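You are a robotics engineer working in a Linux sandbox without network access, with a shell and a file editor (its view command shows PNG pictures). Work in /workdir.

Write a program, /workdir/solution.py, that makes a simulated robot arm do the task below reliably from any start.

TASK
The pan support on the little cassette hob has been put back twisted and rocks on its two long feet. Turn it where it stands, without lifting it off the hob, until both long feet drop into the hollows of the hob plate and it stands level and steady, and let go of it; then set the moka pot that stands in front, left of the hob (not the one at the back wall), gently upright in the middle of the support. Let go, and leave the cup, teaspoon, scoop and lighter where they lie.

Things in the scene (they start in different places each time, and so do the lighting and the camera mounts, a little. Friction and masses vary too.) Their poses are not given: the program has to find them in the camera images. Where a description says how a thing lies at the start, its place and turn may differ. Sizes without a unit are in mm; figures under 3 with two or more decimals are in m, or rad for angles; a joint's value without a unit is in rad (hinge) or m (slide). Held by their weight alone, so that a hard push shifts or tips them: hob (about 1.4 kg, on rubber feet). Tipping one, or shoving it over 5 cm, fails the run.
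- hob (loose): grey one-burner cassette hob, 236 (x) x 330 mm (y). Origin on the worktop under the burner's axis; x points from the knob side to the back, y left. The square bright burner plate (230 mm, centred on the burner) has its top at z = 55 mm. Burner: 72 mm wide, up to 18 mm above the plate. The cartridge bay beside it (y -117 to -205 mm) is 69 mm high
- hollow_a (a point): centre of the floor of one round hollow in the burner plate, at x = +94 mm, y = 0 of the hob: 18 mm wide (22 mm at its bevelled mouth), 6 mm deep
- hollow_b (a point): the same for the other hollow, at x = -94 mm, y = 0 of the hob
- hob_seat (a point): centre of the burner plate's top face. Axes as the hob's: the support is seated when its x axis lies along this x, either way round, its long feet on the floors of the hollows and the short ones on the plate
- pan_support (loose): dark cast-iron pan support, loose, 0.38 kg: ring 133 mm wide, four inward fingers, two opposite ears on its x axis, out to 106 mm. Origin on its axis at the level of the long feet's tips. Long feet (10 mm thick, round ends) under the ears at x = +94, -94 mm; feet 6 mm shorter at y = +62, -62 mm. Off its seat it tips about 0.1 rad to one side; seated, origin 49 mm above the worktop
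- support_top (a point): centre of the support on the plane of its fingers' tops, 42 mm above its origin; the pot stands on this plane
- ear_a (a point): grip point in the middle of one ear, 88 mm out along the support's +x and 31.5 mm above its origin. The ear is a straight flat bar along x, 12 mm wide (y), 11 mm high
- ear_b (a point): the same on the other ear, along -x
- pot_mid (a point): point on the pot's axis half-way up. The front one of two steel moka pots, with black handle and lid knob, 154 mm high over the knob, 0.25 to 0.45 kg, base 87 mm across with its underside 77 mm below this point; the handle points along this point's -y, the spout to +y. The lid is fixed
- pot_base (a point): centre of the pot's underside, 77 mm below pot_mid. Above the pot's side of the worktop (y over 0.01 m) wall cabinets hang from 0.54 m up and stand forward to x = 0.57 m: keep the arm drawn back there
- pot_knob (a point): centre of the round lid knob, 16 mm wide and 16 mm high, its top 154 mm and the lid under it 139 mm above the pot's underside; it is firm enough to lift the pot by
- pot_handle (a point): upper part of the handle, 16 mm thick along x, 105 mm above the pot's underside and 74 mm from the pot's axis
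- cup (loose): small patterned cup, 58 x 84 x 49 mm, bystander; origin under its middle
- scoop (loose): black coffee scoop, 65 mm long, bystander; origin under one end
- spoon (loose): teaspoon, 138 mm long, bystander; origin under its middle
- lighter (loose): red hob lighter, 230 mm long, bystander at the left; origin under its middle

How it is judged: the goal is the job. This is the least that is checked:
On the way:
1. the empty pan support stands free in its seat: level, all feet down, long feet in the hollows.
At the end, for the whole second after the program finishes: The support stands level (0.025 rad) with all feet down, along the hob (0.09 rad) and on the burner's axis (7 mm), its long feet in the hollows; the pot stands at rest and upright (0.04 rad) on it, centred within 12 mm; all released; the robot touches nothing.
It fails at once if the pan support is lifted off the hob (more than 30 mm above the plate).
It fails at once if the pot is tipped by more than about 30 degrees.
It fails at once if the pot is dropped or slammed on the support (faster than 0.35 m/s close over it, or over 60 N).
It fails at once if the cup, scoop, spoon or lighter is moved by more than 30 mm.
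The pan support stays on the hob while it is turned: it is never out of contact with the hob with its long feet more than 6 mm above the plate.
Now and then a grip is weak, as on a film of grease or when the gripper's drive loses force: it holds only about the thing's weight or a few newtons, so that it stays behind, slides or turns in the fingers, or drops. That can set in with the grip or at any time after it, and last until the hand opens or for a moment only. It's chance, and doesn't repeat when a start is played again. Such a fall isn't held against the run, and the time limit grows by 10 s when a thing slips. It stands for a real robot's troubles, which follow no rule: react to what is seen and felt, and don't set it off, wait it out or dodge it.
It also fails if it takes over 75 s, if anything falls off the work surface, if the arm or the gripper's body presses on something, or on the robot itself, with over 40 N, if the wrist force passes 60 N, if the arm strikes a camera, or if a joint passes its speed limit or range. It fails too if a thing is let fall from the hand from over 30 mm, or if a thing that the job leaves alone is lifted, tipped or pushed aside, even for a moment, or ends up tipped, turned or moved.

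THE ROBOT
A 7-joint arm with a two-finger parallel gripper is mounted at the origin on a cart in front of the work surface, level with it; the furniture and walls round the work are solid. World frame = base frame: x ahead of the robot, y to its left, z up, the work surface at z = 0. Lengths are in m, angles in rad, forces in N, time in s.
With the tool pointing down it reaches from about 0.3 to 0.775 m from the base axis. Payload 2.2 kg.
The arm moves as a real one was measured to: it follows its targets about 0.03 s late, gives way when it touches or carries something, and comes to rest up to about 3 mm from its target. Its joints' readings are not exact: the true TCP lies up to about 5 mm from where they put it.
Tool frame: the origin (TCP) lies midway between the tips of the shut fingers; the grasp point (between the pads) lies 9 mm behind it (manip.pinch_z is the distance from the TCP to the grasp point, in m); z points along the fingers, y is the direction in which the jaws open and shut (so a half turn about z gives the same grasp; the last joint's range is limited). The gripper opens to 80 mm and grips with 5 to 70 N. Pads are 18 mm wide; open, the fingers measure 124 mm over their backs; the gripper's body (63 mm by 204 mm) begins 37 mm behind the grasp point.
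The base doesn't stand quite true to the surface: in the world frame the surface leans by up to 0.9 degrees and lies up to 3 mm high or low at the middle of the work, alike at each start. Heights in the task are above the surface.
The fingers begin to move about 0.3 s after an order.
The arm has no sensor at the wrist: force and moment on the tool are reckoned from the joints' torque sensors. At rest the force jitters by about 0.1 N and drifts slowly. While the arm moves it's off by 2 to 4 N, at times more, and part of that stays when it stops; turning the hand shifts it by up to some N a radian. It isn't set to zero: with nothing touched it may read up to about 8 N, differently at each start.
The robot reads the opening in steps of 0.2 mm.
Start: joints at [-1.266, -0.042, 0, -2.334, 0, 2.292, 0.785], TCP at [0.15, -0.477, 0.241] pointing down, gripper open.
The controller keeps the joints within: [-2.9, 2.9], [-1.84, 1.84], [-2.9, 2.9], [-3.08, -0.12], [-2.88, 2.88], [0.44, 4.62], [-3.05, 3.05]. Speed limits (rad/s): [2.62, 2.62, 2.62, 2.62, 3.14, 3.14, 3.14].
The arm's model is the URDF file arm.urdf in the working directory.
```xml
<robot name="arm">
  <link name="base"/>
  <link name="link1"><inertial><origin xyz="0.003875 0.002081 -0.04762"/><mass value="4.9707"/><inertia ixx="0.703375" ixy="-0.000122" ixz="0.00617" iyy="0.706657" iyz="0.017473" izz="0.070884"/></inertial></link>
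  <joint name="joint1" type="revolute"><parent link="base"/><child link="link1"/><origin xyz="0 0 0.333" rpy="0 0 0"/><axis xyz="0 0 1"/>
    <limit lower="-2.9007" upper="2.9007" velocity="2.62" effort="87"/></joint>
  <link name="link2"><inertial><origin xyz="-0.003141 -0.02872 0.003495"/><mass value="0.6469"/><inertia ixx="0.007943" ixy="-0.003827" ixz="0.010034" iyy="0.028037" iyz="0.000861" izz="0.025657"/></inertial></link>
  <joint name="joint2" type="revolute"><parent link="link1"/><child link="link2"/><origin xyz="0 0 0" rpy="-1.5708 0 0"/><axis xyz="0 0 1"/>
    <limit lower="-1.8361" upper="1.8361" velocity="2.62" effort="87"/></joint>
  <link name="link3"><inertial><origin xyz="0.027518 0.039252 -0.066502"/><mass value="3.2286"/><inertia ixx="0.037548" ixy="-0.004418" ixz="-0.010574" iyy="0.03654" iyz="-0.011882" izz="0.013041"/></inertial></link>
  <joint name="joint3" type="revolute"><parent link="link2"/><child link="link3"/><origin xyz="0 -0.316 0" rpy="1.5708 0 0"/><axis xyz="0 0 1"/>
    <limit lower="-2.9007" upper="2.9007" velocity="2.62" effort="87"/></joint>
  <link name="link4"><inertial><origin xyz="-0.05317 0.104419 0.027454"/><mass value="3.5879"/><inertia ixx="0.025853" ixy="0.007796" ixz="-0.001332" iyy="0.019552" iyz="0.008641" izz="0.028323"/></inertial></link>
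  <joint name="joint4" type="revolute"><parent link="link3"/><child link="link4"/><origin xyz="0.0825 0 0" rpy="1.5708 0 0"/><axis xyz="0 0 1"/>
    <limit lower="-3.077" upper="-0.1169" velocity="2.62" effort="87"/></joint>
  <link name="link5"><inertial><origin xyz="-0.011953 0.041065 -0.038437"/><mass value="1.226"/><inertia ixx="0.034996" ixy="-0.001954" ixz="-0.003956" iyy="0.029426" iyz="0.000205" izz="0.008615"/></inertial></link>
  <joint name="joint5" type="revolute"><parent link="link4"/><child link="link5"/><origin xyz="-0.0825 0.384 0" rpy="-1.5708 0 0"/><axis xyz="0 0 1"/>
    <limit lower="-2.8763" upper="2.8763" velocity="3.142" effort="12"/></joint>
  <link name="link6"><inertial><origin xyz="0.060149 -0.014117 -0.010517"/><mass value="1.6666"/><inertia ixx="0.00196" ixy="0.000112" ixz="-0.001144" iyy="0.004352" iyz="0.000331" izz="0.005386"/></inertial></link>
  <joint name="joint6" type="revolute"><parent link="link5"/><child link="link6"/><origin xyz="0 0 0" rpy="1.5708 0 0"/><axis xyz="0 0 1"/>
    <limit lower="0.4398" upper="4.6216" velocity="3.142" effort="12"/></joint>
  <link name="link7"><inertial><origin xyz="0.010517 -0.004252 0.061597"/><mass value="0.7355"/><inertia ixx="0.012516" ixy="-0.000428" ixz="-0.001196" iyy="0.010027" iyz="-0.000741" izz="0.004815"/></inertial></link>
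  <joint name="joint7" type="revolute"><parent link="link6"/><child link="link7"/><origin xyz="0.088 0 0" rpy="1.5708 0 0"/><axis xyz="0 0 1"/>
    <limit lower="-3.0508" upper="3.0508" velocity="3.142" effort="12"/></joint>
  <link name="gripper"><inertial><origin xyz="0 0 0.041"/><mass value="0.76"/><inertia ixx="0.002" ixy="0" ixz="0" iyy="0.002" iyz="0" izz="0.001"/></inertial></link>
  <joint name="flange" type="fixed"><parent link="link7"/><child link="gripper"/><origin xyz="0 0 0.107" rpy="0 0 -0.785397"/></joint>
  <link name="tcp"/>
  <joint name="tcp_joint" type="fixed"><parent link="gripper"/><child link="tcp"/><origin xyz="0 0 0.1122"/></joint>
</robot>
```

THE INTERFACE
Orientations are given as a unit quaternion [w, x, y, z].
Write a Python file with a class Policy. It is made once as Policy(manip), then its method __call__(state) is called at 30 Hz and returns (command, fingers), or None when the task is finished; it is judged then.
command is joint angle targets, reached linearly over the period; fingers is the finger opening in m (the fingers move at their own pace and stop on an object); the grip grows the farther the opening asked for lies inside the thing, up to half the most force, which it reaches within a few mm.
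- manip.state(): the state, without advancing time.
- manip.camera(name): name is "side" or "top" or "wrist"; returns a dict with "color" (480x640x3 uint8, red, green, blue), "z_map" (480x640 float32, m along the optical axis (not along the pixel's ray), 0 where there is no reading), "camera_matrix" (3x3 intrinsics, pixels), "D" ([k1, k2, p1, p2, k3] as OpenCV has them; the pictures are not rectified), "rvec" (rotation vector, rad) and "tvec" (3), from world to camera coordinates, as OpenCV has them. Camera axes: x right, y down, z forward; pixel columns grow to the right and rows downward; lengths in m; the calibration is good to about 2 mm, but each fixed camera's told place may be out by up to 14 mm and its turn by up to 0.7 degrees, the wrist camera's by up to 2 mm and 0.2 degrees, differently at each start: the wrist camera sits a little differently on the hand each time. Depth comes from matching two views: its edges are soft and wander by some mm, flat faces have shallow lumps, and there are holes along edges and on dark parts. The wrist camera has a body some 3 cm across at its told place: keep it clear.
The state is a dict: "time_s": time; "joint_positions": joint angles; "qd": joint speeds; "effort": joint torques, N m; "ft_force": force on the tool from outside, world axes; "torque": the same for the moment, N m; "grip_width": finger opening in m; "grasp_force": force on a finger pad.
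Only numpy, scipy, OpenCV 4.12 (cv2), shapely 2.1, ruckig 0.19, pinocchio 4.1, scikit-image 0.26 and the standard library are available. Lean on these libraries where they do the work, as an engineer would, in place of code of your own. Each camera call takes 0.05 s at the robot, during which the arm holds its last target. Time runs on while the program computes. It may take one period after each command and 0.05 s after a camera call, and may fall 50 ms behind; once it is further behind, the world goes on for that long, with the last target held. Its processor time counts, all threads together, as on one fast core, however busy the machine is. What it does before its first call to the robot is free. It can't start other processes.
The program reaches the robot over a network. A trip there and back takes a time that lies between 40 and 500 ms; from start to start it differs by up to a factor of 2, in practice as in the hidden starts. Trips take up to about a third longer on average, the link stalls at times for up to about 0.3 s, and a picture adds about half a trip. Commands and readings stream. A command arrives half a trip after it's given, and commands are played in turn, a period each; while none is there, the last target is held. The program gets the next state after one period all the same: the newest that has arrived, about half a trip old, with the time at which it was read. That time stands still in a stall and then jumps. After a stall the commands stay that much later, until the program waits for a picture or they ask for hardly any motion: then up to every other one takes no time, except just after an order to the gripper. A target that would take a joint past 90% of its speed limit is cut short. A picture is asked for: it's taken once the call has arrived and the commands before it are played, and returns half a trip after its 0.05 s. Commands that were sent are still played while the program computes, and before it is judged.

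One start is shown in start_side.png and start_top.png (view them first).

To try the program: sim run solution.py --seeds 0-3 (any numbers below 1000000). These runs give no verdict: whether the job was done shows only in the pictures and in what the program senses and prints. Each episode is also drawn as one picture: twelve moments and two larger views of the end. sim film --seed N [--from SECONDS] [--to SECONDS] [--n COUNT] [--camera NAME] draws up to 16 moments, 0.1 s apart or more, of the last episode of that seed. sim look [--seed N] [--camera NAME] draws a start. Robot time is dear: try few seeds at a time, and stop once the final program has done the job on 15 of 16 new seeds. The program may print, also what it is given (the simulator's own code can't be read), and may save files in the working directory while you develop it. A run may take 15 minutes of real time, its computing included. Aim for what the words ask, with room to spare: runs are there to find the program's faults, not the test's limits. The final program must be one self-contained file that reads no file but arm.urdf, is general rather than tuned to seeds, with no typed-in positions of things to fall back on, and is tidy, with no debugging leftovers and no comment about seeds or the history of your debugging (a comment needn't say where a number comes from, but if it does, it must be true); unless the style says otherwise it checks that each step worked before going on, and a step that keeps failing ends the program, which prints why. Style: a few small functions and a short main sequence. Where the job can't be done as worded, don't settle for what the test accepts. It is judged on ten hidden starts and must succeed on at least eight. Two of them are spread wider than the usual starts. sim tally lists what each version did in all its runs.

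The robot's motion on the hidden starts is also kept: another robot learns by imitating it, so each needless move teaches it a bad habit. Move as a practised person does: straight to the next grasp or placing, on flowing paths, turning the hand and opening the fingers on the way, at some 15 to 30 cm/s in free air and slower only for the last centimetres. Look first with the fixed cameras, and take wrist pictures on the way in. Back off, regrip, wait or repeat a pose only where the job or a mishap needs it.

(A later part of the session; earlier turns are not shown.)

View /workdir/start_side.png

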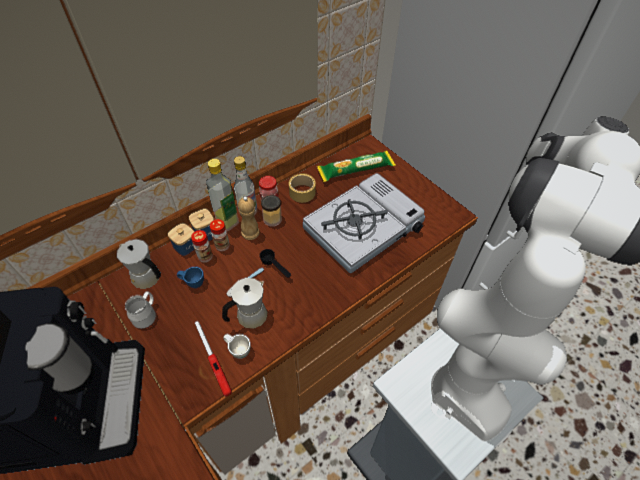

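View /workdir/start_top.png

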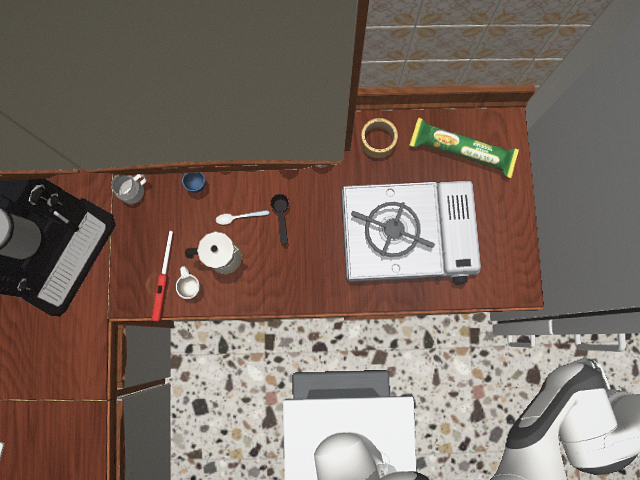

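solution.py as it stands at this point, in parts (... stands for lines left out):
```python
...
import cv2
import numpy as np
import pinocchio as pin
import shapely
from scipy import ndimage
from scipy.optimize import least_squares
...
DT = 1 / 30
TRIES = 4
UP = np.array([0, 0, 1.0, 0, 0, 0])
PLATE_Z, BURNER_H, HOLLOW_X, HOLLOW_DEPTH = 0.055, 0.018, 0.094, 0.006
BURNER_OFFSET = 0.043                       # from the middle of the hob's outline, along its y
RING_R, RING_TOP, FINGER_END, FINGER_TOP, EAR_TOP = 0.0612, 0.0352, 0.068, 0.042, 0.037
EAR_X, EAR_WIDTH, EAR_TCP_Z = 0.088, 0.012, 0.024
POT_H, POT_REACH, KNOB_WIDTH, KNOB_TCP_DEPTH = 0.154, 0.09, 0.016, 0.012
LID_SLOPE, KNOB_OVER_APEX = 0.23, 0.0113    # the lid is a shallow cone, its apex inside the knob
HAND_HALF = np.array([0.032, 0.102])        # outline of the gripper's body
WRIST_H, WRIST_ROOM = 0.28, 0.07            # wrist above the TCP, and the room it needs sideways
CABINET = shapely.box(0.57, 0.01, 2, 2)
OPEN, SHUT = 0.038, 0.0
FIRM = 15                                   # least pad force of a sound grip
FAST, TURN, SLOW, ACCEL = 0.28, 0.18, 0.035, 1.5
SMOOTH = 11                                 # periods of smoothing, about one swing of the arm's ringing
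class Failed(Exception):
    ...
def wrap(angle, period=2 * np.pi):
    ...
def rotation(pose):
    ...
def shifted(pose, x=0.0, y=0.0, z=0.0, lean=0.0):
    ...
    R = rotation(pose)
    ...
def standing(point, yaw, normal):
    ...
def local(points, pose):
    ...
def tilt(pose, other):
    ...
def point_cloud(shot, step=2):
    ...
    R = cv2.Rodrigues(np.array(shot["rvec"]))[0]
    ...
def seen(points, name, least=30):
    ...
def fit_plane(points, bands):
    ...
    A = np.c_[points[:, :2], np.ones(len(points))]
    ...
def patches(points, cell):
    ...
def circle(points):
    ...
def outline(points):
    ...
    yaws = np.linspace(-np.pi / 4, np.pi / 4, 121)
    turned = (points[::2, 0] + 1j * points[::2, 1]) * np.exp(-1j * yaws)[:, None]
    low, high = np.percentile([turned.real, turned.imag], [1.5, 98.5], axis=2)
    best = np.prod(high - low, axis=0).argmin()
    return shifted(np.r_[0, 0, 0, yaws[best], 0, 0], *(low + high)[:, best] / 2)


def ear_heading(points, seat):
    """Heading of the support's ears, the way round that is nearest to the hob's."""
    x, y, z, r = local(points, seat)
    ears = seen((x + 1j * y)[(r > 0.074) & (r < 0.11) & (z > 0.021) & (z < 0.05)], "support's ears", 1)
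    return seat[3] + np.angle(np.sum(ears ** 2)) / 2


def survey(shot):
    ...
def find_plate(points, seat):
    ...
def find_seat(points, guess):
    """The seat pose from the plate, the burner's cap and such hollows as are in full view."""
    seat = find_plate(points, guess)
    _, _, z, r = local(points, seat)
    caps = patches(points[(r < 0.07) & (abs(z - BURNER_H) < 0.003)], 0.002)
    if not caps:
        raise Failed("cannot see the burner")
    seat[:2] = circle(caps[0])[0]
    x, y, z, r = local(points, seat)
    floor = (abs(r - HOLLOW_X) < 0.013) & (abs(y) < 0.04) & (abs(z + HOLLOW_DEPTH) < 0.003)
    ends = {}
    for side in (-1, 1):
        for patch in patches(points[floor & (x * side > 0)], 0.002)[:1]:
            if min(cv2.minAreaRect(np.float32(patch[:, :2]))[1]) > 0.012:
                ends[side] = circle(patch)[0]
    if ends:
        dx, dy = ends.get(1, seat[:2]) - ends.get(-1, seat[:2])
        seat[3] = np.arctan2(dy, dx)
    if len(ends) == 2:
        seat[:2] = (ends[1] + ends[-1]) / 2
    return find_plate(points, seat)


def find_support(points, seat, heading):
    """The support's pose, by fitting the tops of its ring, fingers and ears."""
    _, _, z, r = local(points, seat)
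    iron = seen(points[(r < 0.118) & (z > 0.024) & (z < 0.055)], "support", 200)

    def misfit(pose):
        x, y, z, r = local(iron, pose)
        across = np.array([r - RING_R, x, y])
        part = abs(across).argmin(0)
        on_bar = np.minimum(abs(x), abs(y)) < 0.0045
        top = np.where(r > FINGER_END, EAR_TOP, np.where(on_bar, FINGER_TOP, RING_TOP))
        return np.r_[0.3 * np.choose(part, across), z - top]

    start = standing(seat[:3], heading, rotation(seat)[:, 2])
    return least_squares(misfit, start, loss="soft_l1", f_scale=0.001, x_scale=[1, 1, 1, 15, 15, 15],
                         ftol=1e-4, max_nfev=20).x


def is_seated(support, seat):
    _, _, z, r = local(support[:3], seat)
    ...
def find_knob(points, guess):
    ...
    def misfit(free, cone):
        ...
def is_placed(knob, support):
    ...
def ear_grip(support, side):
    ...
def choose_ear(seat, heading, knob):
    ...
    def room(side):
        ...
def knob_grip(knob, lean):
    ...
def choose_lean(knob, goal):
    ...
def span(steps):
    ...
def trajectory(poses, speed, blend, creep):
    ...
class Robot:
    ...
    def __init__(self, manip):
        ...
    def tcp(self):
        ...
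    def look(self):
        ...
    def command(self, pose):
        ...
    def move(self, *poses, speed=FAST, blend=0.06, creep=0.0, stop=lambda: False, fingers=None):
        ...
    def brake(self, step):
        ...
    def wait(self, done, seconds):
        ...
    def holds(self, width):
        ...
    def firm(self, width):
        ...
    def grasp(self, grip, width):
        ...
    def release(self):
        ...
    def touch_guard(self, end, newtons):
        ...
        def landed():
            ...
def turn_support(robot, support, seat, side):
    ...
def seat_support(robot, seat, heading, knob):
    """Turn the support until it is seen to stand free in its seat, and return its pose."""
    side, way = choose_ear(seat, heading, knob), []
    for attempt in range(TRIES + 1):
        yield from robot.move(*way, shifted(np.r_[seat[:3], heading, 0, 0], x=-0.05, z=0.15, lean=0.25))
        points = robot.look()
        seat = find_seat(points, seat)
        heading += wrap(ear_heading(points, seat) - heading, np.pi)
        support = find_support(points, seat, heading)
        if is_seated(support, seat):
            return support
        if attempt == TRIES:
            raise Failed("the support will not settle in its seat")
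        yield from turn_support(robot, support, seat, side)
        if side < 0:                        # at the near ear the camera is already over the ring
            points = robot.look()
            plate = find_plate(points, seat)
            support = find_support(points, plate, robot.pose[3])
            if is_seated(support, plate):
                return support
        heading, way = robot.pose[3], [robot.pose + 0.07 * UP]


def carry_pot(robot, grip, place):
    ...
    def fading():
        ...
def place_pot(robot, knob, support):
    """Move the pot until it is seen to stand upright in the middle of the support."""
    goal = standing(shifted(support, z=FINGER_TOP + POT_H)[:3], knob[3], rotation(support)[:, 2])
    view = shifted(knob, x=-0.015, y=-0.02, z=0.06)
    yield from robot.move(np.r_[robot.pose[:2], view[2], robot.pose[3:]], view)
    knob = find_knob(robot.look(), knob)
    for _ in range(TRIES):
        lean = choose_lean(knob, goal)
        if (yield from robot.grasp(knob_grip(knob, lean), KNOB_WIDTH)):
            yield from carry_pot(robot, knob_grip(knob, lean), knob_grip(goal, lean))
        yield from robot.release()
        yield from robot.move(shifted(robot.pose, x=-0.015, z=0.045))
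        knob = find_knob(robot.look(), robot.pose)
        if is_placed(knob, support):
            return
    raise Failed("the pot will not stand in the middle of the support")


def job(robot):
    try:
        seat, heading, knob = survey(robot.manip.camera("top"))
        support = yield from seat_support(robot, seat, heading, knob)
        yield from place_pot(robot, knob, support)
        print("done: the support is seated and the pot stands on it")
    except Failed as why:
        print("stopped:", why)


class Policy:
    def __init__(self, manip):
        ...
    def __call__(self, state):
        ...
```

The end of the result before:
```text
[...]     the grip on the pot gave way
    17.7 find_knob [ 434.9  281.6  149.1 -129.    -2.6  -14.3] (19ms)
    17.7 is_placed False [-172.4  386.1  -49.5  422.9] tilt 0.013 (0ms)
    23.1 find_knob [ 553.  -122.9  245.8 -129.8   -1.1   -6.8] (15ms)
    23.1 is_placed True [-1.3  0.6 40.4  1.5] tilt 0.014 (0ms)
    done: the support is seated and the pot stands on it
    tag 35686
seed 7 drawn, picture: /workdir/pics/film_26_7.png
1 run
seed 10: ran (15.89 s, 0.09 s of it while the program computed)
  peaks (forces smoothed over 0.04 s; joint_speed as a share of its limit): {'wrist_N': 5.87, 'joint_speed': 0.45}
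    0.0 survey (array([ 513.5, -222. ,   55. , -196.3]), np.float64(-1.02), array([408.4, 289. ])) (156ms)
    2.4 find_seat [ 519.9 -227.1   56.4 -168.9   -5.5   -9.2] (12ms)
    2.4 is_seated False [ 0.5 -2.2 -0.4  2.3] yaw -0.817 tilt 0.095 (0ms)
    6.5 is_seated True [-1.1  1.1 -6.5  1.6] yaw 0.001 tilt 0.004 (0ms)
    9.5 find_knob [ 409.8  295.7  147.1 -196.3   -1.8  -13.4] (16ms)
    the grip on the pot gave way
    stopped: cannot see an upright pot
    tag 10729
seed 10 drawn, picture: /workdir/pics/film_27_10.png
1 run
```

```bash
cd /workdir; sim film --seed 10 --from 12.4 --to 14.4 --n 12 --camera wrist; cp $(ls -t pics/*.png | head -1) pics/a.png
```

View /workdir/pics/film_27_10.png

View /workdir/pics/a.png

```text
picture: /workdir/pics/part_0_10.png
```

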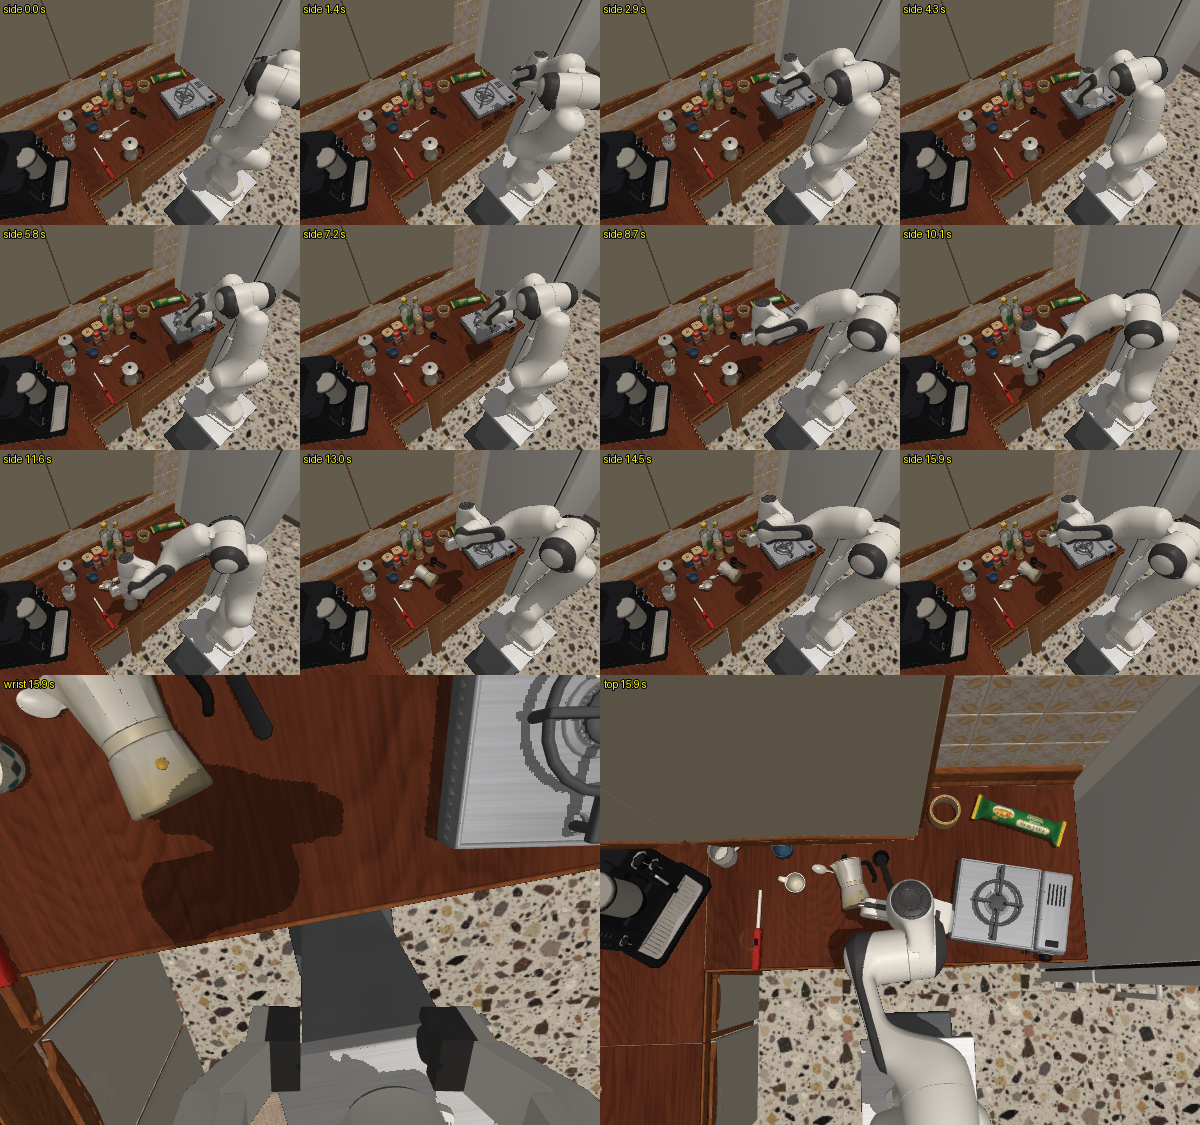

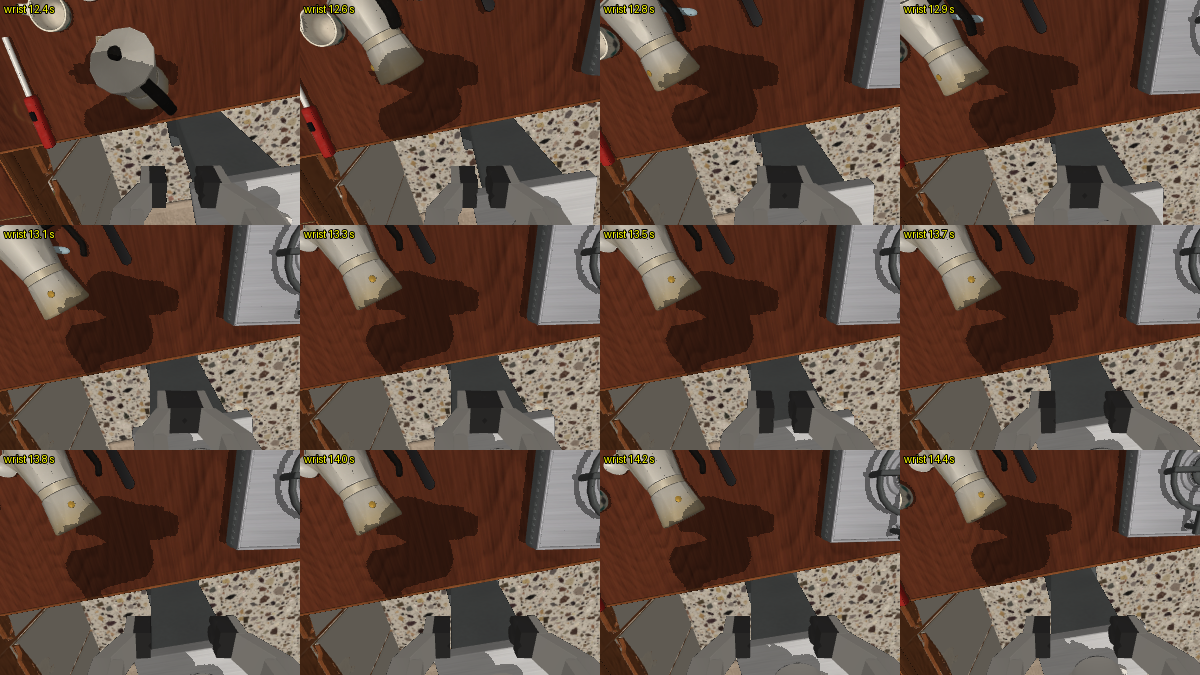

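```bash
cd /workdir; cat dev/edh.py - > dev/ed5.py <<'E'
rep("        if is_placed(knob, support):\n            return\n","        if is_placed(knob, support):\n            return shifted(knob, z=-POT_H)\n        print(\"the pot is not in its place yet\")\n")
rep("in the middle of the support.\"\"\"\n    goal","in the middle of the support, and return its pose.\"\"\"\n    goal")
rep("        heading, way = robot.pose[3]","            print(\"the support is not in its seat yet\")\n        heading, way = robot.pose[3]")
rep("""        yield from place_pot(robot, knob, support)
        print("done: the support is seated and the pot stands on it")""","""        pot = yield from place_pot(robot, knob, support)
        print(f"done: the support is seated; the pot stands {1000 * local(pot[:3], support)[3]:.1f} mm "
              f"from its middle, tilted {tilt(pot, support):.3f} rad")""")
open('solution.py','w').write(s)
E
python dev/ed5.py; sed -n '1,40p;225,420p' solution.py; sim run solution.py --seeds 100-107 | grep -v printed
```

```text
"""Turn the hob's pan support into its seat, then stand the moka pot on it.

The top camera gives rough places; the wrist camera's depth gives exact ones and checks each step.
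A pose is [x, y, z, yaw, pitch, roll]; a hand with no pitch or roll points straight down.
"""
import cv2
import numpy as np
import pinocchio as pin
import shapely
from scipy import ndimage
from scipy.optimize import least_squares

cv2.setNumThreads(1)

DT = 1 / 30
TRIES = 4
UP = np.array([0, 0, 1.0, 0, 0, 0])

PLATE_Z, BURNER_H, HOLLOW_X, HOLLOW_DEPTH = 0.055, 0.018, 0.094, 0.006
BURNER_OFFSET = 0.043                       # from the middle of the hob's outline, along its y
RING_R, RING_TOP, FINGER_END, FINGER_TOP, EAR_TOP = 0.0612, 0.0352, 0.068, 0.042, 0.037
EAR_X, EAR_WIDTH, EAR_TCP_Z = 0.088, 0.012, 0.024
POT_H, POT_REACH, KNOB_WIDTH, KNOB_TCP_DEPTH = 0.154, 0.09, 0.016, 0.012
LID_SLOPE, KNOB_OVER_APEX = 0.23, 0.0113    # the lid is a shallow cone, its apex inside the knob
HAND_HALF = np.array([0.032, 0.102])        # outline of the gripper's body
WRIST_H, WRIST_ROOM = 0.28, 0.07            # wrist above the TCP, and the room it needs sideways
CABINET = shapely.box(0.57, 0.01, 2, 2)
OPEN, SHUT = 0.038, 0.0
FIRM = 15                                   # least pad force of a sound grip
FAST, TURN, SLOW, ACCEL = 0.28, 0.18, 0.035, 1.5
SMOOTH = 11                                 # periods of smoothing, about one swing of the arm's ringing


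class Failed(Exception):
    """A step that cannot be completed."""


# ---------------------------------------------------------------- geometry

def wrap(angle, period=2 * np.pi):
                            x_scale=[1, 1, 1, 30, 30], gtol=None, ftol=1e-4, max_nfev=15)
        knob = np.insert(fit.x, 3, 0)
    if np.median(abs(fit.fun)) > 0.001:
        raise Failed("cannot see an upright pot")
    return standing(knob[:3], guess[3], rotation(knob)[:, 2])


def is_placed(knob, support):
    _, _, z, r = local(shifted(knob, z=-POT_H)[:3], support)
    return tilt(knob, support) < 0.03 and r < 0.009 and abs(z - FINGER_TOP) < 0.005


# ---------------------------------------------------------------- planning

def ear_grip(support, side):
    return shifted(support, x=side * EAR_X, z=EAR_TCP_Z)


def choose_ear(seat, heading, knob):
    """-1 for the near ear, or +1 for the far one if the gripper's body would brush the pot."""
    def room(side):
        grips = [ear_grip(np.r_[seat[:3], yaw, 0, 0], side) for yaw in np.linspace(heading, seat[3], 15)]
        gaps = [np.abs(local(knob[:3], grip)[:2]) - HAND_HALF for grip in grips]
        return np.linalg.norm(np.maximum(gaps, 0), axis=1).min() - POT_REACH
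    return -1 if room(-1) > min(0.012, room(1)) else 1


def knob_grip(knob, lean):
    return shifted(knob, x=0.005 * lean, z=0.008 * lean - KNOB_TCP_DEPTH, lean=lean)


def choose_lean(knob, goal):
    """The least backward lean of the hand that keeps the wrist off the wall cabinets."""
    for lean in np.linspace(0, 0.4, 9):
        wrist = [shifted(knob_grip(end, lean), z=WRIST_H)[:2] for end in (knob, goal)]
        if shapely.LineString(wrist).distance(CABINET) > WRIST_ROOM:
            break
    return lean


def span(steps):
    """Length of pose steps, with turns counted as the travel of the hand's far parts."""
    return np.linalg.norm(steps * [1, 1, 1, 0.13, 0.2, 0.2], axis=-1)


def trajectory(poses, speed, blend, creep):
    """One pose per period through rounded corners, slow over the last `creep` metres."""
    path, u = [poses[0]], np.linspace(0, 1, 20)[:, None]
    for corner, after in zip(poses[1:], poses[2:]):
        a, b = (corner + (p - corner) * min(0.7, blend / max(span(p - corner), 1e-6)) for p in (path[-1], after))
        path.extend((1 - u) ** 2 * a + 2 * u * (1 - u) * corner + u ** 2 * b)
    path = np.array([*path, poses[-1]])
    along = np.r_[0, np.cumsum(span(np.diff(path, axis=0)) + 1e-9)]
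    s = along[-1] * (1 - np.cos(np.linspace(0, np.pi, 300))) / 2
    left = along[-1] - s
    run_up = np.minimum.reduce([s, left, np.maximum(left - creep, 0) + SLOW ** 2 / (2 * ACCEL)])
    v = np.minimum(speed, np.sqrt(2 * ACCEL * run_up))
    t = np.r_[0, np.cumsum(2 * np.diff(s) / (v[1:] + v[:-1]))]
    at = np.interp(np.arange(-(SMOOTH // 2) * DT, t[-1] + (SMOOTH // 2 + 1) * DT, DT), t, s)
    steps = np.array([np.interp(at, along, column) for column in path.T]).T
    return ndimage.uniform_filter1d(steps, SMOOTH, axis=0, mode="nearest")[1:]


# ---------------------------------------------------------------- robot

class Robot:
    """The arm and its senses. Motions are generators that yield one command per period."""

    def __init__(self, manip):
        self.manip = manip
        self.model = pin.buildModelFromUrdf("arm.urdf")
        self.data = self.model.createData()
        self.frame = self.model.getFrameId("tcp")
        self.state = manip.state()
        self.q = np.array(self.state["joint_positions"])
        self.fingers = min(self.state["grip_width"], 0.08)
        tcp = self.tcp()
        self.pose = np.r_[tcp.translation, np.arctan2(tcp.rotation[1, 0], tcp.rotation[0, 0]), 0, 0]

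    def tcp(self):
        pin.framesForwardKinematics(self.model, self.data, self.q)
        return self.data.oMf[self.frame].copy()

    def look(self):
        """What the wrist camera sees, less the robot's own fingers."""
        points, _ = point_cloud(self.manip.camera("wrist"))
        x, y, z, _ = local(points, self.pose)
        return points[(abs(x) > 0.02) | (abs(y) > 0.07) | (z < -0.007)]

    def command(self, pose):
        """The command for a hand pose near the last one; joint 3 stays put, keeping the elbow up."""
        R, moving = rotation(pose) @ np.diag([1.0, -1, -1]), [0, 1, 3, 4, 5, 6]
        for _ in range(3):
            tcp = self.tcp()
            J = pin.computeFrameJacobian(self.model, self.data, self.q, self.frame, pin.LOCAL_WORLD_ALIGNED)
            error = np.r_[pose[:3] - tcp.translation, pin.log3(R @ tcp.rotation.T)]
            self.q[moving] += np.linalg.solve(J[:, moving], error)
        if np.any(self.q < self.model.lowerPositionLimit) or np.any(self.q > self.model.upperPositionLimit):
            raise Failed("the next pose is out of reach")
        self.pose = pose
        return self.q.copy(), self.fingers

    def move(self, *poses, speed=FAST, blend=0.06, creep=0.0, stop=lambda: False, fingers=None):
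        """Flow through the poses; False if `stop` cut it short. `fingers` start to move on arrival."""
        steps = trajectory([self.pose, *poses], speed, blend, creep)
        for k, pose in enumerate(steps):
            if stop():
                yield from self.brake(pose - self.pose)
                return False
            if fingers is not None and (len(steps) - k) * DT < 0.2:
                self.fingers, stop = fingers, lambda: False
            yield self.command(pose)
        return True

    def brake(self, step):
        for share in np.linspace(1, 0, int(span(step) / (ACCEL * DT ** 2)) + 2)[1:]:
            yield self.command(self.pose + share * step)

    def wait(self, done, seconds):
        for _ in range(round(seconds / DT)):
            if done():
                return True
            yield self.command(self.pose)
        return False

    def holds(self, width):
        return abs(self.state["grip_width"] - width) < 0.005

    def firm(self, width):
        return self.holds(width) and self.state["grasp_force"] > FIRM

    def grasp(self, grip, width):
        """Come down on a grip pose and shut the fingers; True if they firmly hold a thing of that width."""
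        self.fingers = OPEN
        yield from self.move(shifted(grip, z=0.05), grip, blend=0.02, creep=0.004, fingers=SHUT)
        yield from self.wait(lambda: self.state["grip_width"] < width or self.state["grasp_force"] > 1, 2.5)
        return (yield from self.wait(lambda: self.firm(width), 0.4))

    def release(self):
        self.fingers = OPEN
        if not (yield from self.wait(lambda: self.state["grip_width"] > OPEN - 0.012, 3)):
            raise Failed("the fingers do not open")

    def touch_guard(self, end, newtons):
        """A test for a hard landing: the upward force has grown since the hand came near a pose."""
        free = [self.state["ft_force"][2]]

        def landed():
            if span(self.pose - end) > 0.02:
                free.append(self.state["ft_force"][2])
                return False
            return self.state["ft_force"][2] - np.median(free[-10:]) > newtons
        return landed


# ---------------------------------------------------------------- the job

def turn_support(robot, support, seat, side):
    """Swing the support round on its long feet by one ear and let it down into the hollows."""
    share = np.minimum(np.linspace(0, 1, 16)[:, None] * [2, 2, 2, 1], 1)        # centred by half-way
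    arc = [ear_grip(standing(p[:3], p[3], rotation(seat)[:, 2]), side)
           for p in support[:4] + share * (seat - support)[:4]]
    down = arc[-1] - HOLLOW_DEPTH * UP
    if (yield from robot.grasp(arc[0], EAR_WIDTH)):
        landed = robot.touch_guard(down, 10)
        yield from robot.move(*arc[1:], down, speed=TURN, blend=0.002, creep=0.014, fingers=OPEN,
                              stop=lambda: landed() or not robot.holds(EAR_WIDTH))
    yield from robot.release()


def seat_support(robot, seat, heading, knob):
    """Turn the support until it is seen to stand free in its seat, and return its pose."""
    side, way = choose_ear(seat, heading, knob), []
    for attempt in range(TRIES + 1):
        yield from robot.move(*way, shifted(np.r_[seat[:3], heading, 0, 0], x=-0.05, z=0.15, lean=0.25))
        points = robot.look()
        seat = find_seat(points, seat)
        heading += wrap(ear_heading(points, seat) - heading, np.pi)
        support = find_support(points, seat, heading)
        if is_seated(support, seat):
            return support
        if attempt == TRIES:
            raise Failed("the support will not settle in its seat")
        yield from turn_support(robot, support, seat, side)
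        if side < 0:                        # at the near ear the camera is already over the ring
            points = robot.look()
            plate = find_plate(points, seat)
            support = find_support(points, plate, robot.pose[3])
            if is_seated(support, plate):
                return support
            print("the support is not in its seat yet")
        heading, way = robot.pose[3], [robot.pose + 0.07 * UP]


def carry_pot(robot, grip, place):
    """Carry the held pot to its place. If the grip fades as it lifts off, put it back down."""
seed 100: ran (16.08 s, 0.06 s of it while the program computed)
  peaks (forces smoothed over 0.04 s; joint_speed as a share of its limit): {'wrist_N': 5.58, 'joint_speed': 0.42}
    done: the support is seated; the pot stands 0.8 mm from its middle, tilted 0.009 rad
seed 101: ran (16.19 s, 0.07 s of it while the program computed)
  peaks (forces smoothed over 0.04 s; joint_speed as a share of its limit): {'wrist_N': 6.94, 'joint_speed': 0.42}
    done: the support is seated; the pot stands 2.3 mm from its middle, tilted 0.013 rad
seed 102: ran (16.61 s, 0.05 s of it while the program computed)
  peaks (forces smoothed over 0.04 s; joint_speed as a share of its limit): {'wrist_N': 8.56, 'joint_speed': 0.43}
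    done: the support is seated; the pot stands 0.5 mm from its middle, tilted 0.011 rad
seed 103: ran (16.87 s, 0.07 s of it while the program computed)
  peaks (forces smoothed over 0.04 s; joint_speed as a share of its limit): {'wrist_N': 6.27, 'joint_speed': 0.47}
    done: the support is seated; the pot stands 2.2 mm from its middle, tilted 0.015 rad
seed 104: ran (29.95 s, 0.07 s of it while the program computed)
  peaks (forces smoothed over 0.04 s; joint_speed as a share of its limit): {'wrist_N': 6.85, 'joint_speed': 0.89}
    the support is not in its seat yet
    the support is not in its seat yet
    the support is not in its seat yet
    done: the support is seated; the pot stands 1.8 mm from its middle, tilted 0.008 rad
seed 105: ran (16.08 s)
  peaks (forces smoothed over 0.04 s; joint_speed as a share of its limit): {'wrist_N': 6.95, 'joint_speed': 0.43}
    done: the support is seated; the pot stands 6.8 mm from its middle, tilted 0.006 rad
seed 106: ran (15.51 s, 0.05 s of it while the program computed)
  peaks (forces smoothed over 0.04 s; joint_speed as a share of its limit): {'wrist_N': 6.75, 'joint_speed': 0.42}
    done: the support is seated; the pot stands 1.5 mm from its middle, tilted 0.008 rad
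seed 107: ran (15.66 s, 0.12 s of it while the program computed)
  peaks (forces smoothed over 0.04 s; joint_speed as a share of its limit): {'wrist_N': 5.39, 'joint_speed': 0.42}
    done: the support is seated; the pot stands 0.4 mm from its middle, tilted 0.013 rad
seed 100 drawn, picture: /workdir/pics/film_35_100.png
seed 101 drawn, picture: /workdir/pics/film_35_101.png
seed 102 drawn, picture: /workdir/pics/film_35_102.png
seed 103 drawn, picture: /workdir/pics/film_35_103.png
seed 104 drawn, picture: /workdir/pics/film_35_104.png
seed 105 drawn, picture: /workdir/pics/film_35_105.png
seed 106 drawn, picture: /workdir/pics/film_35_106.png
seed 107 drawn, picture: /workdir/pics/film_35_107.png
8 run
```

```bash
cd /workdir; sim film --seed 104 --from 2.5 --to 20 --n 16 --camera wrist; cp $(ls -t pics/*.png | head -1) pics/a.png;  sim film --seed 105 --from 5.5 --to 15.5 --n 16 --camera wrist; cp $(ls -t pics/*.png | head -1) pics/b.png; cat solution.py dev/tail.py > dev/dbg.py; sim run dev/dbg.py --seeds 104-105
```

View /workdir/pics/a.png

View /workdir/pics/b.png

```text
picture: /workdir/pics/part_1_104.png
picture: /workdir/pics/part_2_105.png
seed 104: ran (16.25 s, 0.11 s of it while the program computed)
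  peaks (forces smoothed over 0.04 s; joint_speed as a share of its limit): {'wrist_N': 6.42, 'joint_speed': 0.43}
  printed:
    0.0 survey (array([ 549.6, -119.7,   55. , -183.3]), np.float64(1.2), array([468.9, 249.3])) (179ms)
    0.0 choose_ear -1 (0ms)
    2.9 find_seat [ 564.8 -123.5   59.2 -182.1   -8.    -4.5] (14ms)
    2.9 is_seated False [-1.4  2.2 -0.6  2.6] yaw 1.385 tilt 0.093 (0ms)
    7.1 is_seated True [-1.6  0.9 -6.7  1.8] yaw 0.017 tilt 0.004 (0ms)
    9.4 find_knob [ 484.1  248.3  150.5 -183.3   -1.2   -7.4] (23ms)
    9.4 choose_lean 0.15000000000000002 (0ms)
    14.8 find_knob [ 561.  -119.9  246.1 -182.3   -1.4  -11.7] (11ms)
    14.8 is_placed True [-2.2  0.1 40.6  2.2] tilt 0.009 (0ms)
    done: the support is seated; the pot stands 2.2 mm from its middle, tilted 0.009 rad
    tag 12303
seed 105: ran (16.16 s, 0.05 s of it while the program computed)
  peaks (forces smoothed over 0.04 s; joint_speed as a share of its limit): {'wrist_N': 6.43, 'joint_speed': 0.43}
  printed:
    0.0 survey (array([556.4, -59.5,  55. ,   0. ]), np.float64(-1.54), array([453.5, 202.6])) (128ms)
    0.0 choose_ear -1 (3ms)
    2.9 find_seat [542.3 -76.   56.8   8.4  -2.1 -11.2] (20ms)
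    2.9 is_seated False [ 1.1 -2.  -0.5  2.2] yaw -1.479 tilt 0.095 (0ms)
    7.3 is_seated True [ 0.1 -0.9 -6.6  0.9] yaw -0.001 tilt 0.002 (0ms)
    9.3 find_knob [438.9 185.7 150.    0.    2.6 -13.2] (51ms)
    9.3 choose_lean 0.05 (0ms)
    14.5 find_knob [538.1 -77.  244.8   0.3  -0.1  -6.2] (48ms)
    14.5 is_placed True [-4.1 -1.2 40.9  4.3] tilt 0.004 (0ms)
    done: the support is seated; the pot stands 4.3 mm from its middle, tilted 0.004 rad
    tag 44693
seed 104 drawn, picture: /workdir/pics/film_37_104.png
seed 105 drawn, picture: /workdir/pics/film_37_105.png
2 run
```

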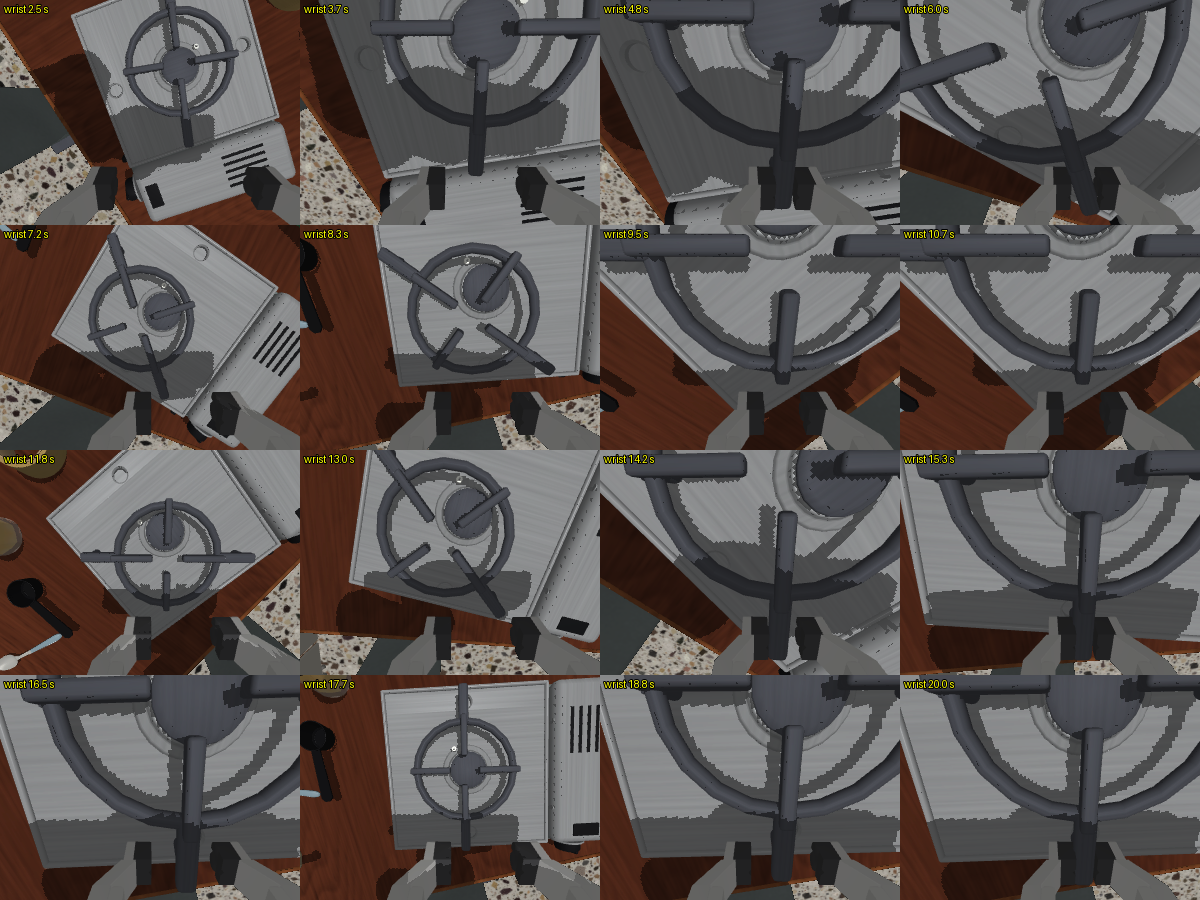

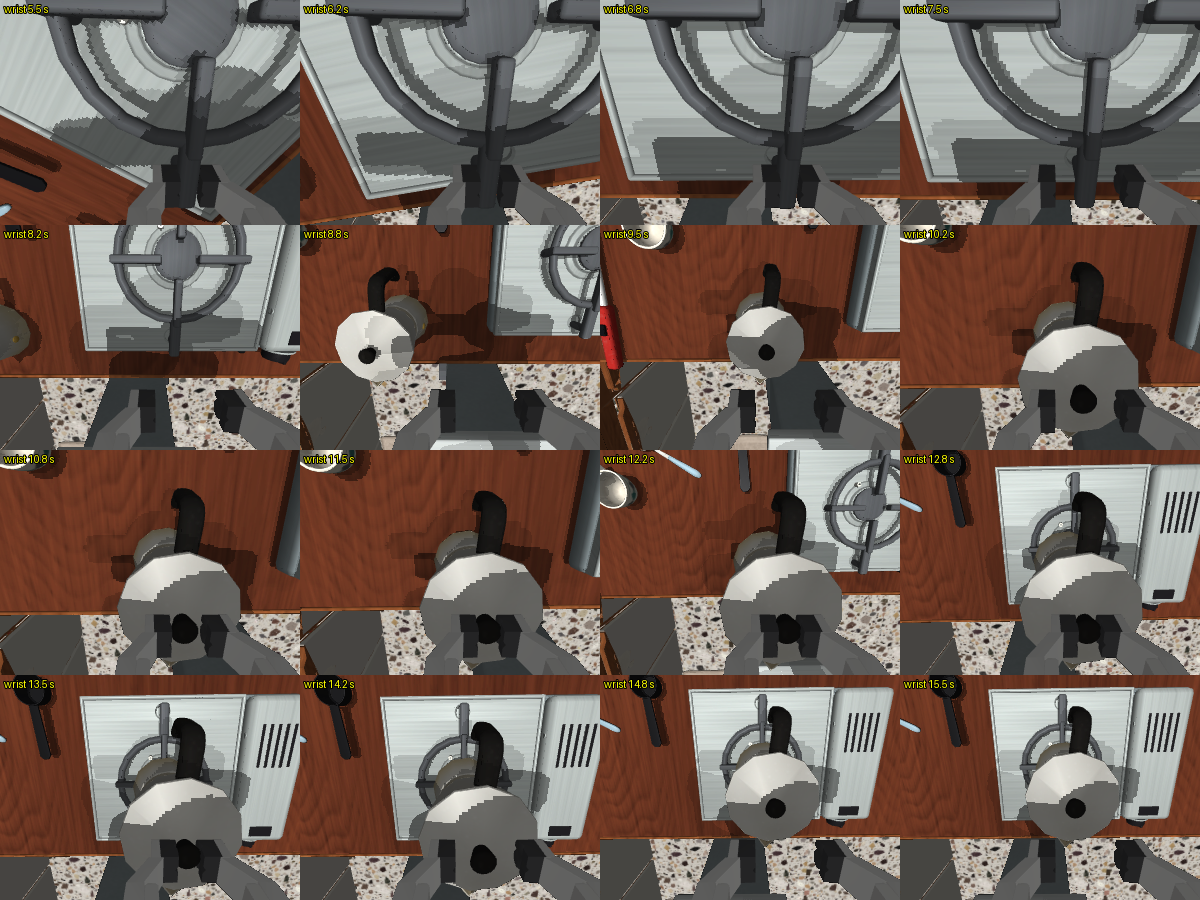

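```bash
cd /workdir; cat dev/edh.py - > dev/ed6.py <<'E'
rep("from scipy.optimize import least_squares\n","from scipy.optimize import least_squares\nfrom scipy.spatial.distance import cdist\n")
rep('''def ear_heading(points, seat):
    """Heading of the support's ears, the way round that is nearest to the hob's."""
    x, y, z, r = local(points, seat)''','''def ear_heading(points, centre):
    """Heading of the ears about the support's centre pose, the way round that is nearest to its own."""
    x, y, z, r = local(points, centre)''')
rep("return seat[3] + np.angle","return centre[3] + np.angle")
rep("    seat[:2] = circle(caps[0])[0]\n","    seat[:2] = circle(np.vstack([part for part in caps if len(part) > 0.08 * len(caps[0])]))[0]\n")
between("def find_support(","    def misfit(pose)",'''def find_ring(points, seat):
    """A rough pose of the support, wherever it stands on the plate."""
    x, y, z, r = local(points, seat)
    iron = seen(np.c_[x, y][(r < 0.13) & (z > 0.024) & (z < 0.055)], "support", 200)
    centres = np.mgrid[-0.06:0.061:0.003, -0.06:0.061:0.003].reshape(2, -1).T
    votes = (abs(cdist(centres, iron[::3]) - RING_R) < 0.004).sum(1)
    ring = shifted(seat, *centres[votes.argmax()])
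    return standing(ring[:3], ear_heading(points, ring), rotation(seat)[:, 2])


def find_support(points, guess):
    """The support's pose, by fitting the tops of its ring, fingers and ears from a guess on the plate."""
    _, _, z, r = local(points, guess)
    iron = seen(points[(r < 0.115) & (z > 0.024) & (z < 0.055)], "support", 200)

''')
rep("    start = standing(seat[:3], heading, rotation(seat)[:, 2])\n","")
rep("least_squares(misfit, start,","least_squares(misfit, guess,")
rep("def find_ring(points, seat):\n    \"\"\"A rough pose of the support, wherever it stands on the plate.","def find_ring(points, seat, heading):\n    \"\"\"A rough pose of the support, wherever it stands on the plate, the way round nearest to a heading.")
rep("    return standing(ring[:3], ear_heading(points, ring), rotation","    heading += wrap(ear_heading(points, ring) - heading, np.pi)\n    return standing(ring[:3], heading, rotation")
rep("""        heading += wrap(ear_heading(points, seat) - heading, np.pi)
        support = find_support(points, seat, heading)
""","        support = find_support(points, find_ring(points, seat, heading))\n")
rep("""        yield from turn_support(robot, support, seat, side)
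        if side < 0:                        # at""","""        turned = yield from turn_support(robot, support, seat, side)
        if turned and side < 0:             # at""")
rep("find_support(points, plate, robot.pose[3])","find_support(points, plate)")
between("    if (yield from robot.grasp(arc[0]","\n\ndef seat_support",'''    turned = yield from robot.grasp(arc[0], EAR_WIDTH)
    if turned:
        landed = robot.touch_guard(down, 10)
        turned = yield from robot.move(*arc[1:], down, speed=TURN, blend=0.002, creep=0.014, fingers=OPEN,
                                       stop=lambda: landed() or not robot.firm(EAR_WIDTH))
    if not turned:
        print("the support slipped or caught while it was turned")
    yield from robot.release()
    return turned
''')
rep("and let it down into the hollows.","and let it into the hollows; False if cut short.")
rep('width) < 0.005','width) < 0.004')
rep("KNOB_TCP_DEPTH = 0.154, 0.09, 0.016, 0.012","KNOB_TCP_DEPTH = 0.154, 0.09, 0.015, 0.012")
rep("    v = np.minimum(speed, np.sqrt(2 * ACCEL * run_up))\n","""    yaw_per_metre = abs(np.gradient(np.interp(s, along, path[:, 3]), s))
    v = np.minimum(np.sqrt(2 * ACCEL * run_up), YAW_RATE / np.maximum(yaw_per_metre, YAW_RATE / speed))
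""")
rep("FAST, TURN, SLOW, ACCEL = 0.28, 0.18, 0.035, 1.5","FAST, TURN, SLOW, ACCEL, YAW_RATE = 0.28, 0.18, 0.035, 1.5, 1.4")
rep("HAND_HALF =","POT_SWAY = 0.003                            # hung by the knob, the base swings away from the handle\nHAND_HALF =")
rep("def is_placed(",'''def handle_side(points, knob):
    """How much the pot's handle points along the x of the knob pose, from -1 to 1."""
    x, _, z, r = local(points, knob)
    handle = (r > 0.06) & (r < POT_REACH) & (abs(z + 0.035) < 0.02)
    return np.median(x[handle] / r[handle]) if handle.any() else 0.0


def is_placed(''')
between("    knob = find_knob(robot.look(), knob)","        if is_placed",'''    points = robot.look()
    knob = find_knob(points, knob)
    for _ in range(TRIES):
        lean = choose_lean(knob, goal)
        aim = shifted(goal, x=POT_SWAY * handle_side(points, knob))
        if (yield from robot.grasp(knob_grip(knob, lean), KNOB_WIDTH)):
            yield from carry_pot(robot, knob_grip(knob, lean), knob_grip(aim, lean))
        yield from robot.release()
        yield from robot.move(shifted(robot.pose, x=-0.015, z=0.045))
        points = robot.look()
        knob = find_knob(points, robot.pose)
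''')
open('solution.py','w').write(s)
E
python dev/ed6.py; echo "_spy('handle_side',lambda r,*a:round(r,2))" >> dev/tail.py
cat solution.py dev/tail.py - > dev/fb.py <<'E'
_ts=turn_support;_n=[0]
def turn_support(robot,support,seat,side):
    _n[0]+=1
    if _n[0]==1:
        bad=shifted(seat,x=-.018,y=.018*np.sign(support[3]-seat[3]));bad[3]=(support[3]+seat[3])/2
        yield from _ts(robot,support,bad,side); return False
    return (yield from _ts(robot,support,seat,side))
E
sim run dev/fb.py --seeds 104-105 | grep -v -e printed -e choose
```

```text
seed 104: ran (25.24 s, 0.1 s of it while the program computed)
  peaks (forces smoothed over 0.04 s; joint_speed as a share of its limit): {'wrist_N': 8.51, 'joint_speed': 0.45}
    0.0 survey (array([ 549.6, -119.7,   55. , -183.3]), np.float64(1.2), array([468.9, 249.3])) (167ms)
    2.8 find_seat [ 564.9 -122.8   59.2 -177.5   -8.7   -4.9] (15ms)
    2.8 is_seated False [-1.2  1.4 -0.6  1.8] yaw 1.379 tilt 0.093 (0ms)
    7.7 find_seat [ 563.8 -123.    58.7 -184.7   -7.2   -7.5] (15ms)
    7.7 is_seated False [-17.1  17.   -0.6  24.1] yaw 0.721 tilt 0.094 (0ms)
    11.3 is_seated True [-1.1  1.2 -6.6  1.7] yaw 0.009 tilt 0.003 (4ms)
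    13.7 find_knob [ 481.9  248.1  150.5 -183.3  -16.5   -2.9] (23ms)
    13.7 handle_side 0.18 (4ms)
    the grip on the pot gave way
    18.1 find_knob [ 509.8  159.2  151.7 -182.6    4.3  -17.5] (16ms)
    18.1 is_placed False [-102.6  264.9  -51.4  284. ] tilt 0.016 (0ms)
    the pot is not in its place yet
    18.1 handle_side -0.1 (0ms)
    23.7 find_knob [ 559.6 -117.7  246.1 -182.3   -6.6  -11.3] (19ms)
    23.7 is_placed True [-2.7  1.3 40.6  3. ] tilt 0.005 (0ms)
    done: the support is seated; the pot stands 3.0 mm from its middle, tilted 0.005 rad
    tag 12303
seed 105: ran (20.37 s)
  peaks (forces smoothed over 0.04 s; joint_speed as a share of its limit): {'wrist_N': 9.27, 'joint_speed': 0.45}
    0.0 survey (array([556.4, -59.5,  55. ,   0. ]), np.float64(-1.54), array([453.5, 202.6])) (119ms)
    2.9 find_seat [542.4 -75.9  56.8  14.5  -1.9 -10.4] (14ms)
    2.9 is_seated False [ 1.  -2.  -0.4  2.2] yaw -1.485 tilt 0.097 (0ms)
    7.8 find_seat [543.5 -77.5  56.5   8.8  -2.4 -11.9] (15ms)
    7.8 is_seated False [-18.9 -17.4  -0.4  25.7] yaw -0.760 tilt 0.096 (0ms)
    11.6 is_seated True [-0.3  0.7 -6.7  0.8] yaw 0.020 tilt 0.005 (0ms)
    13.8 find_knob [438.4 185.5 149.9   0.   -2.3 -13.8] (31ms)
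    13.8 handle_side 1.0 (0ms)
    18.9 find_knob [542.  -76.2 244.8   0.4  -0.9 -13.1] (59ms)
    18.9 is_placed True [-1.1 -1.5 41.   1.8] tilt 0.009 (0ms)
    done: the support is seated; the pot stands 1.8 mm from its middle, tilted 0.009 rad
    tag 44693
seed 104 drawn, picture: /workdir/pics/film_39_104.png
seed 105 drawn, picture: /workdir/pics/film_39_105.png
2 run
```

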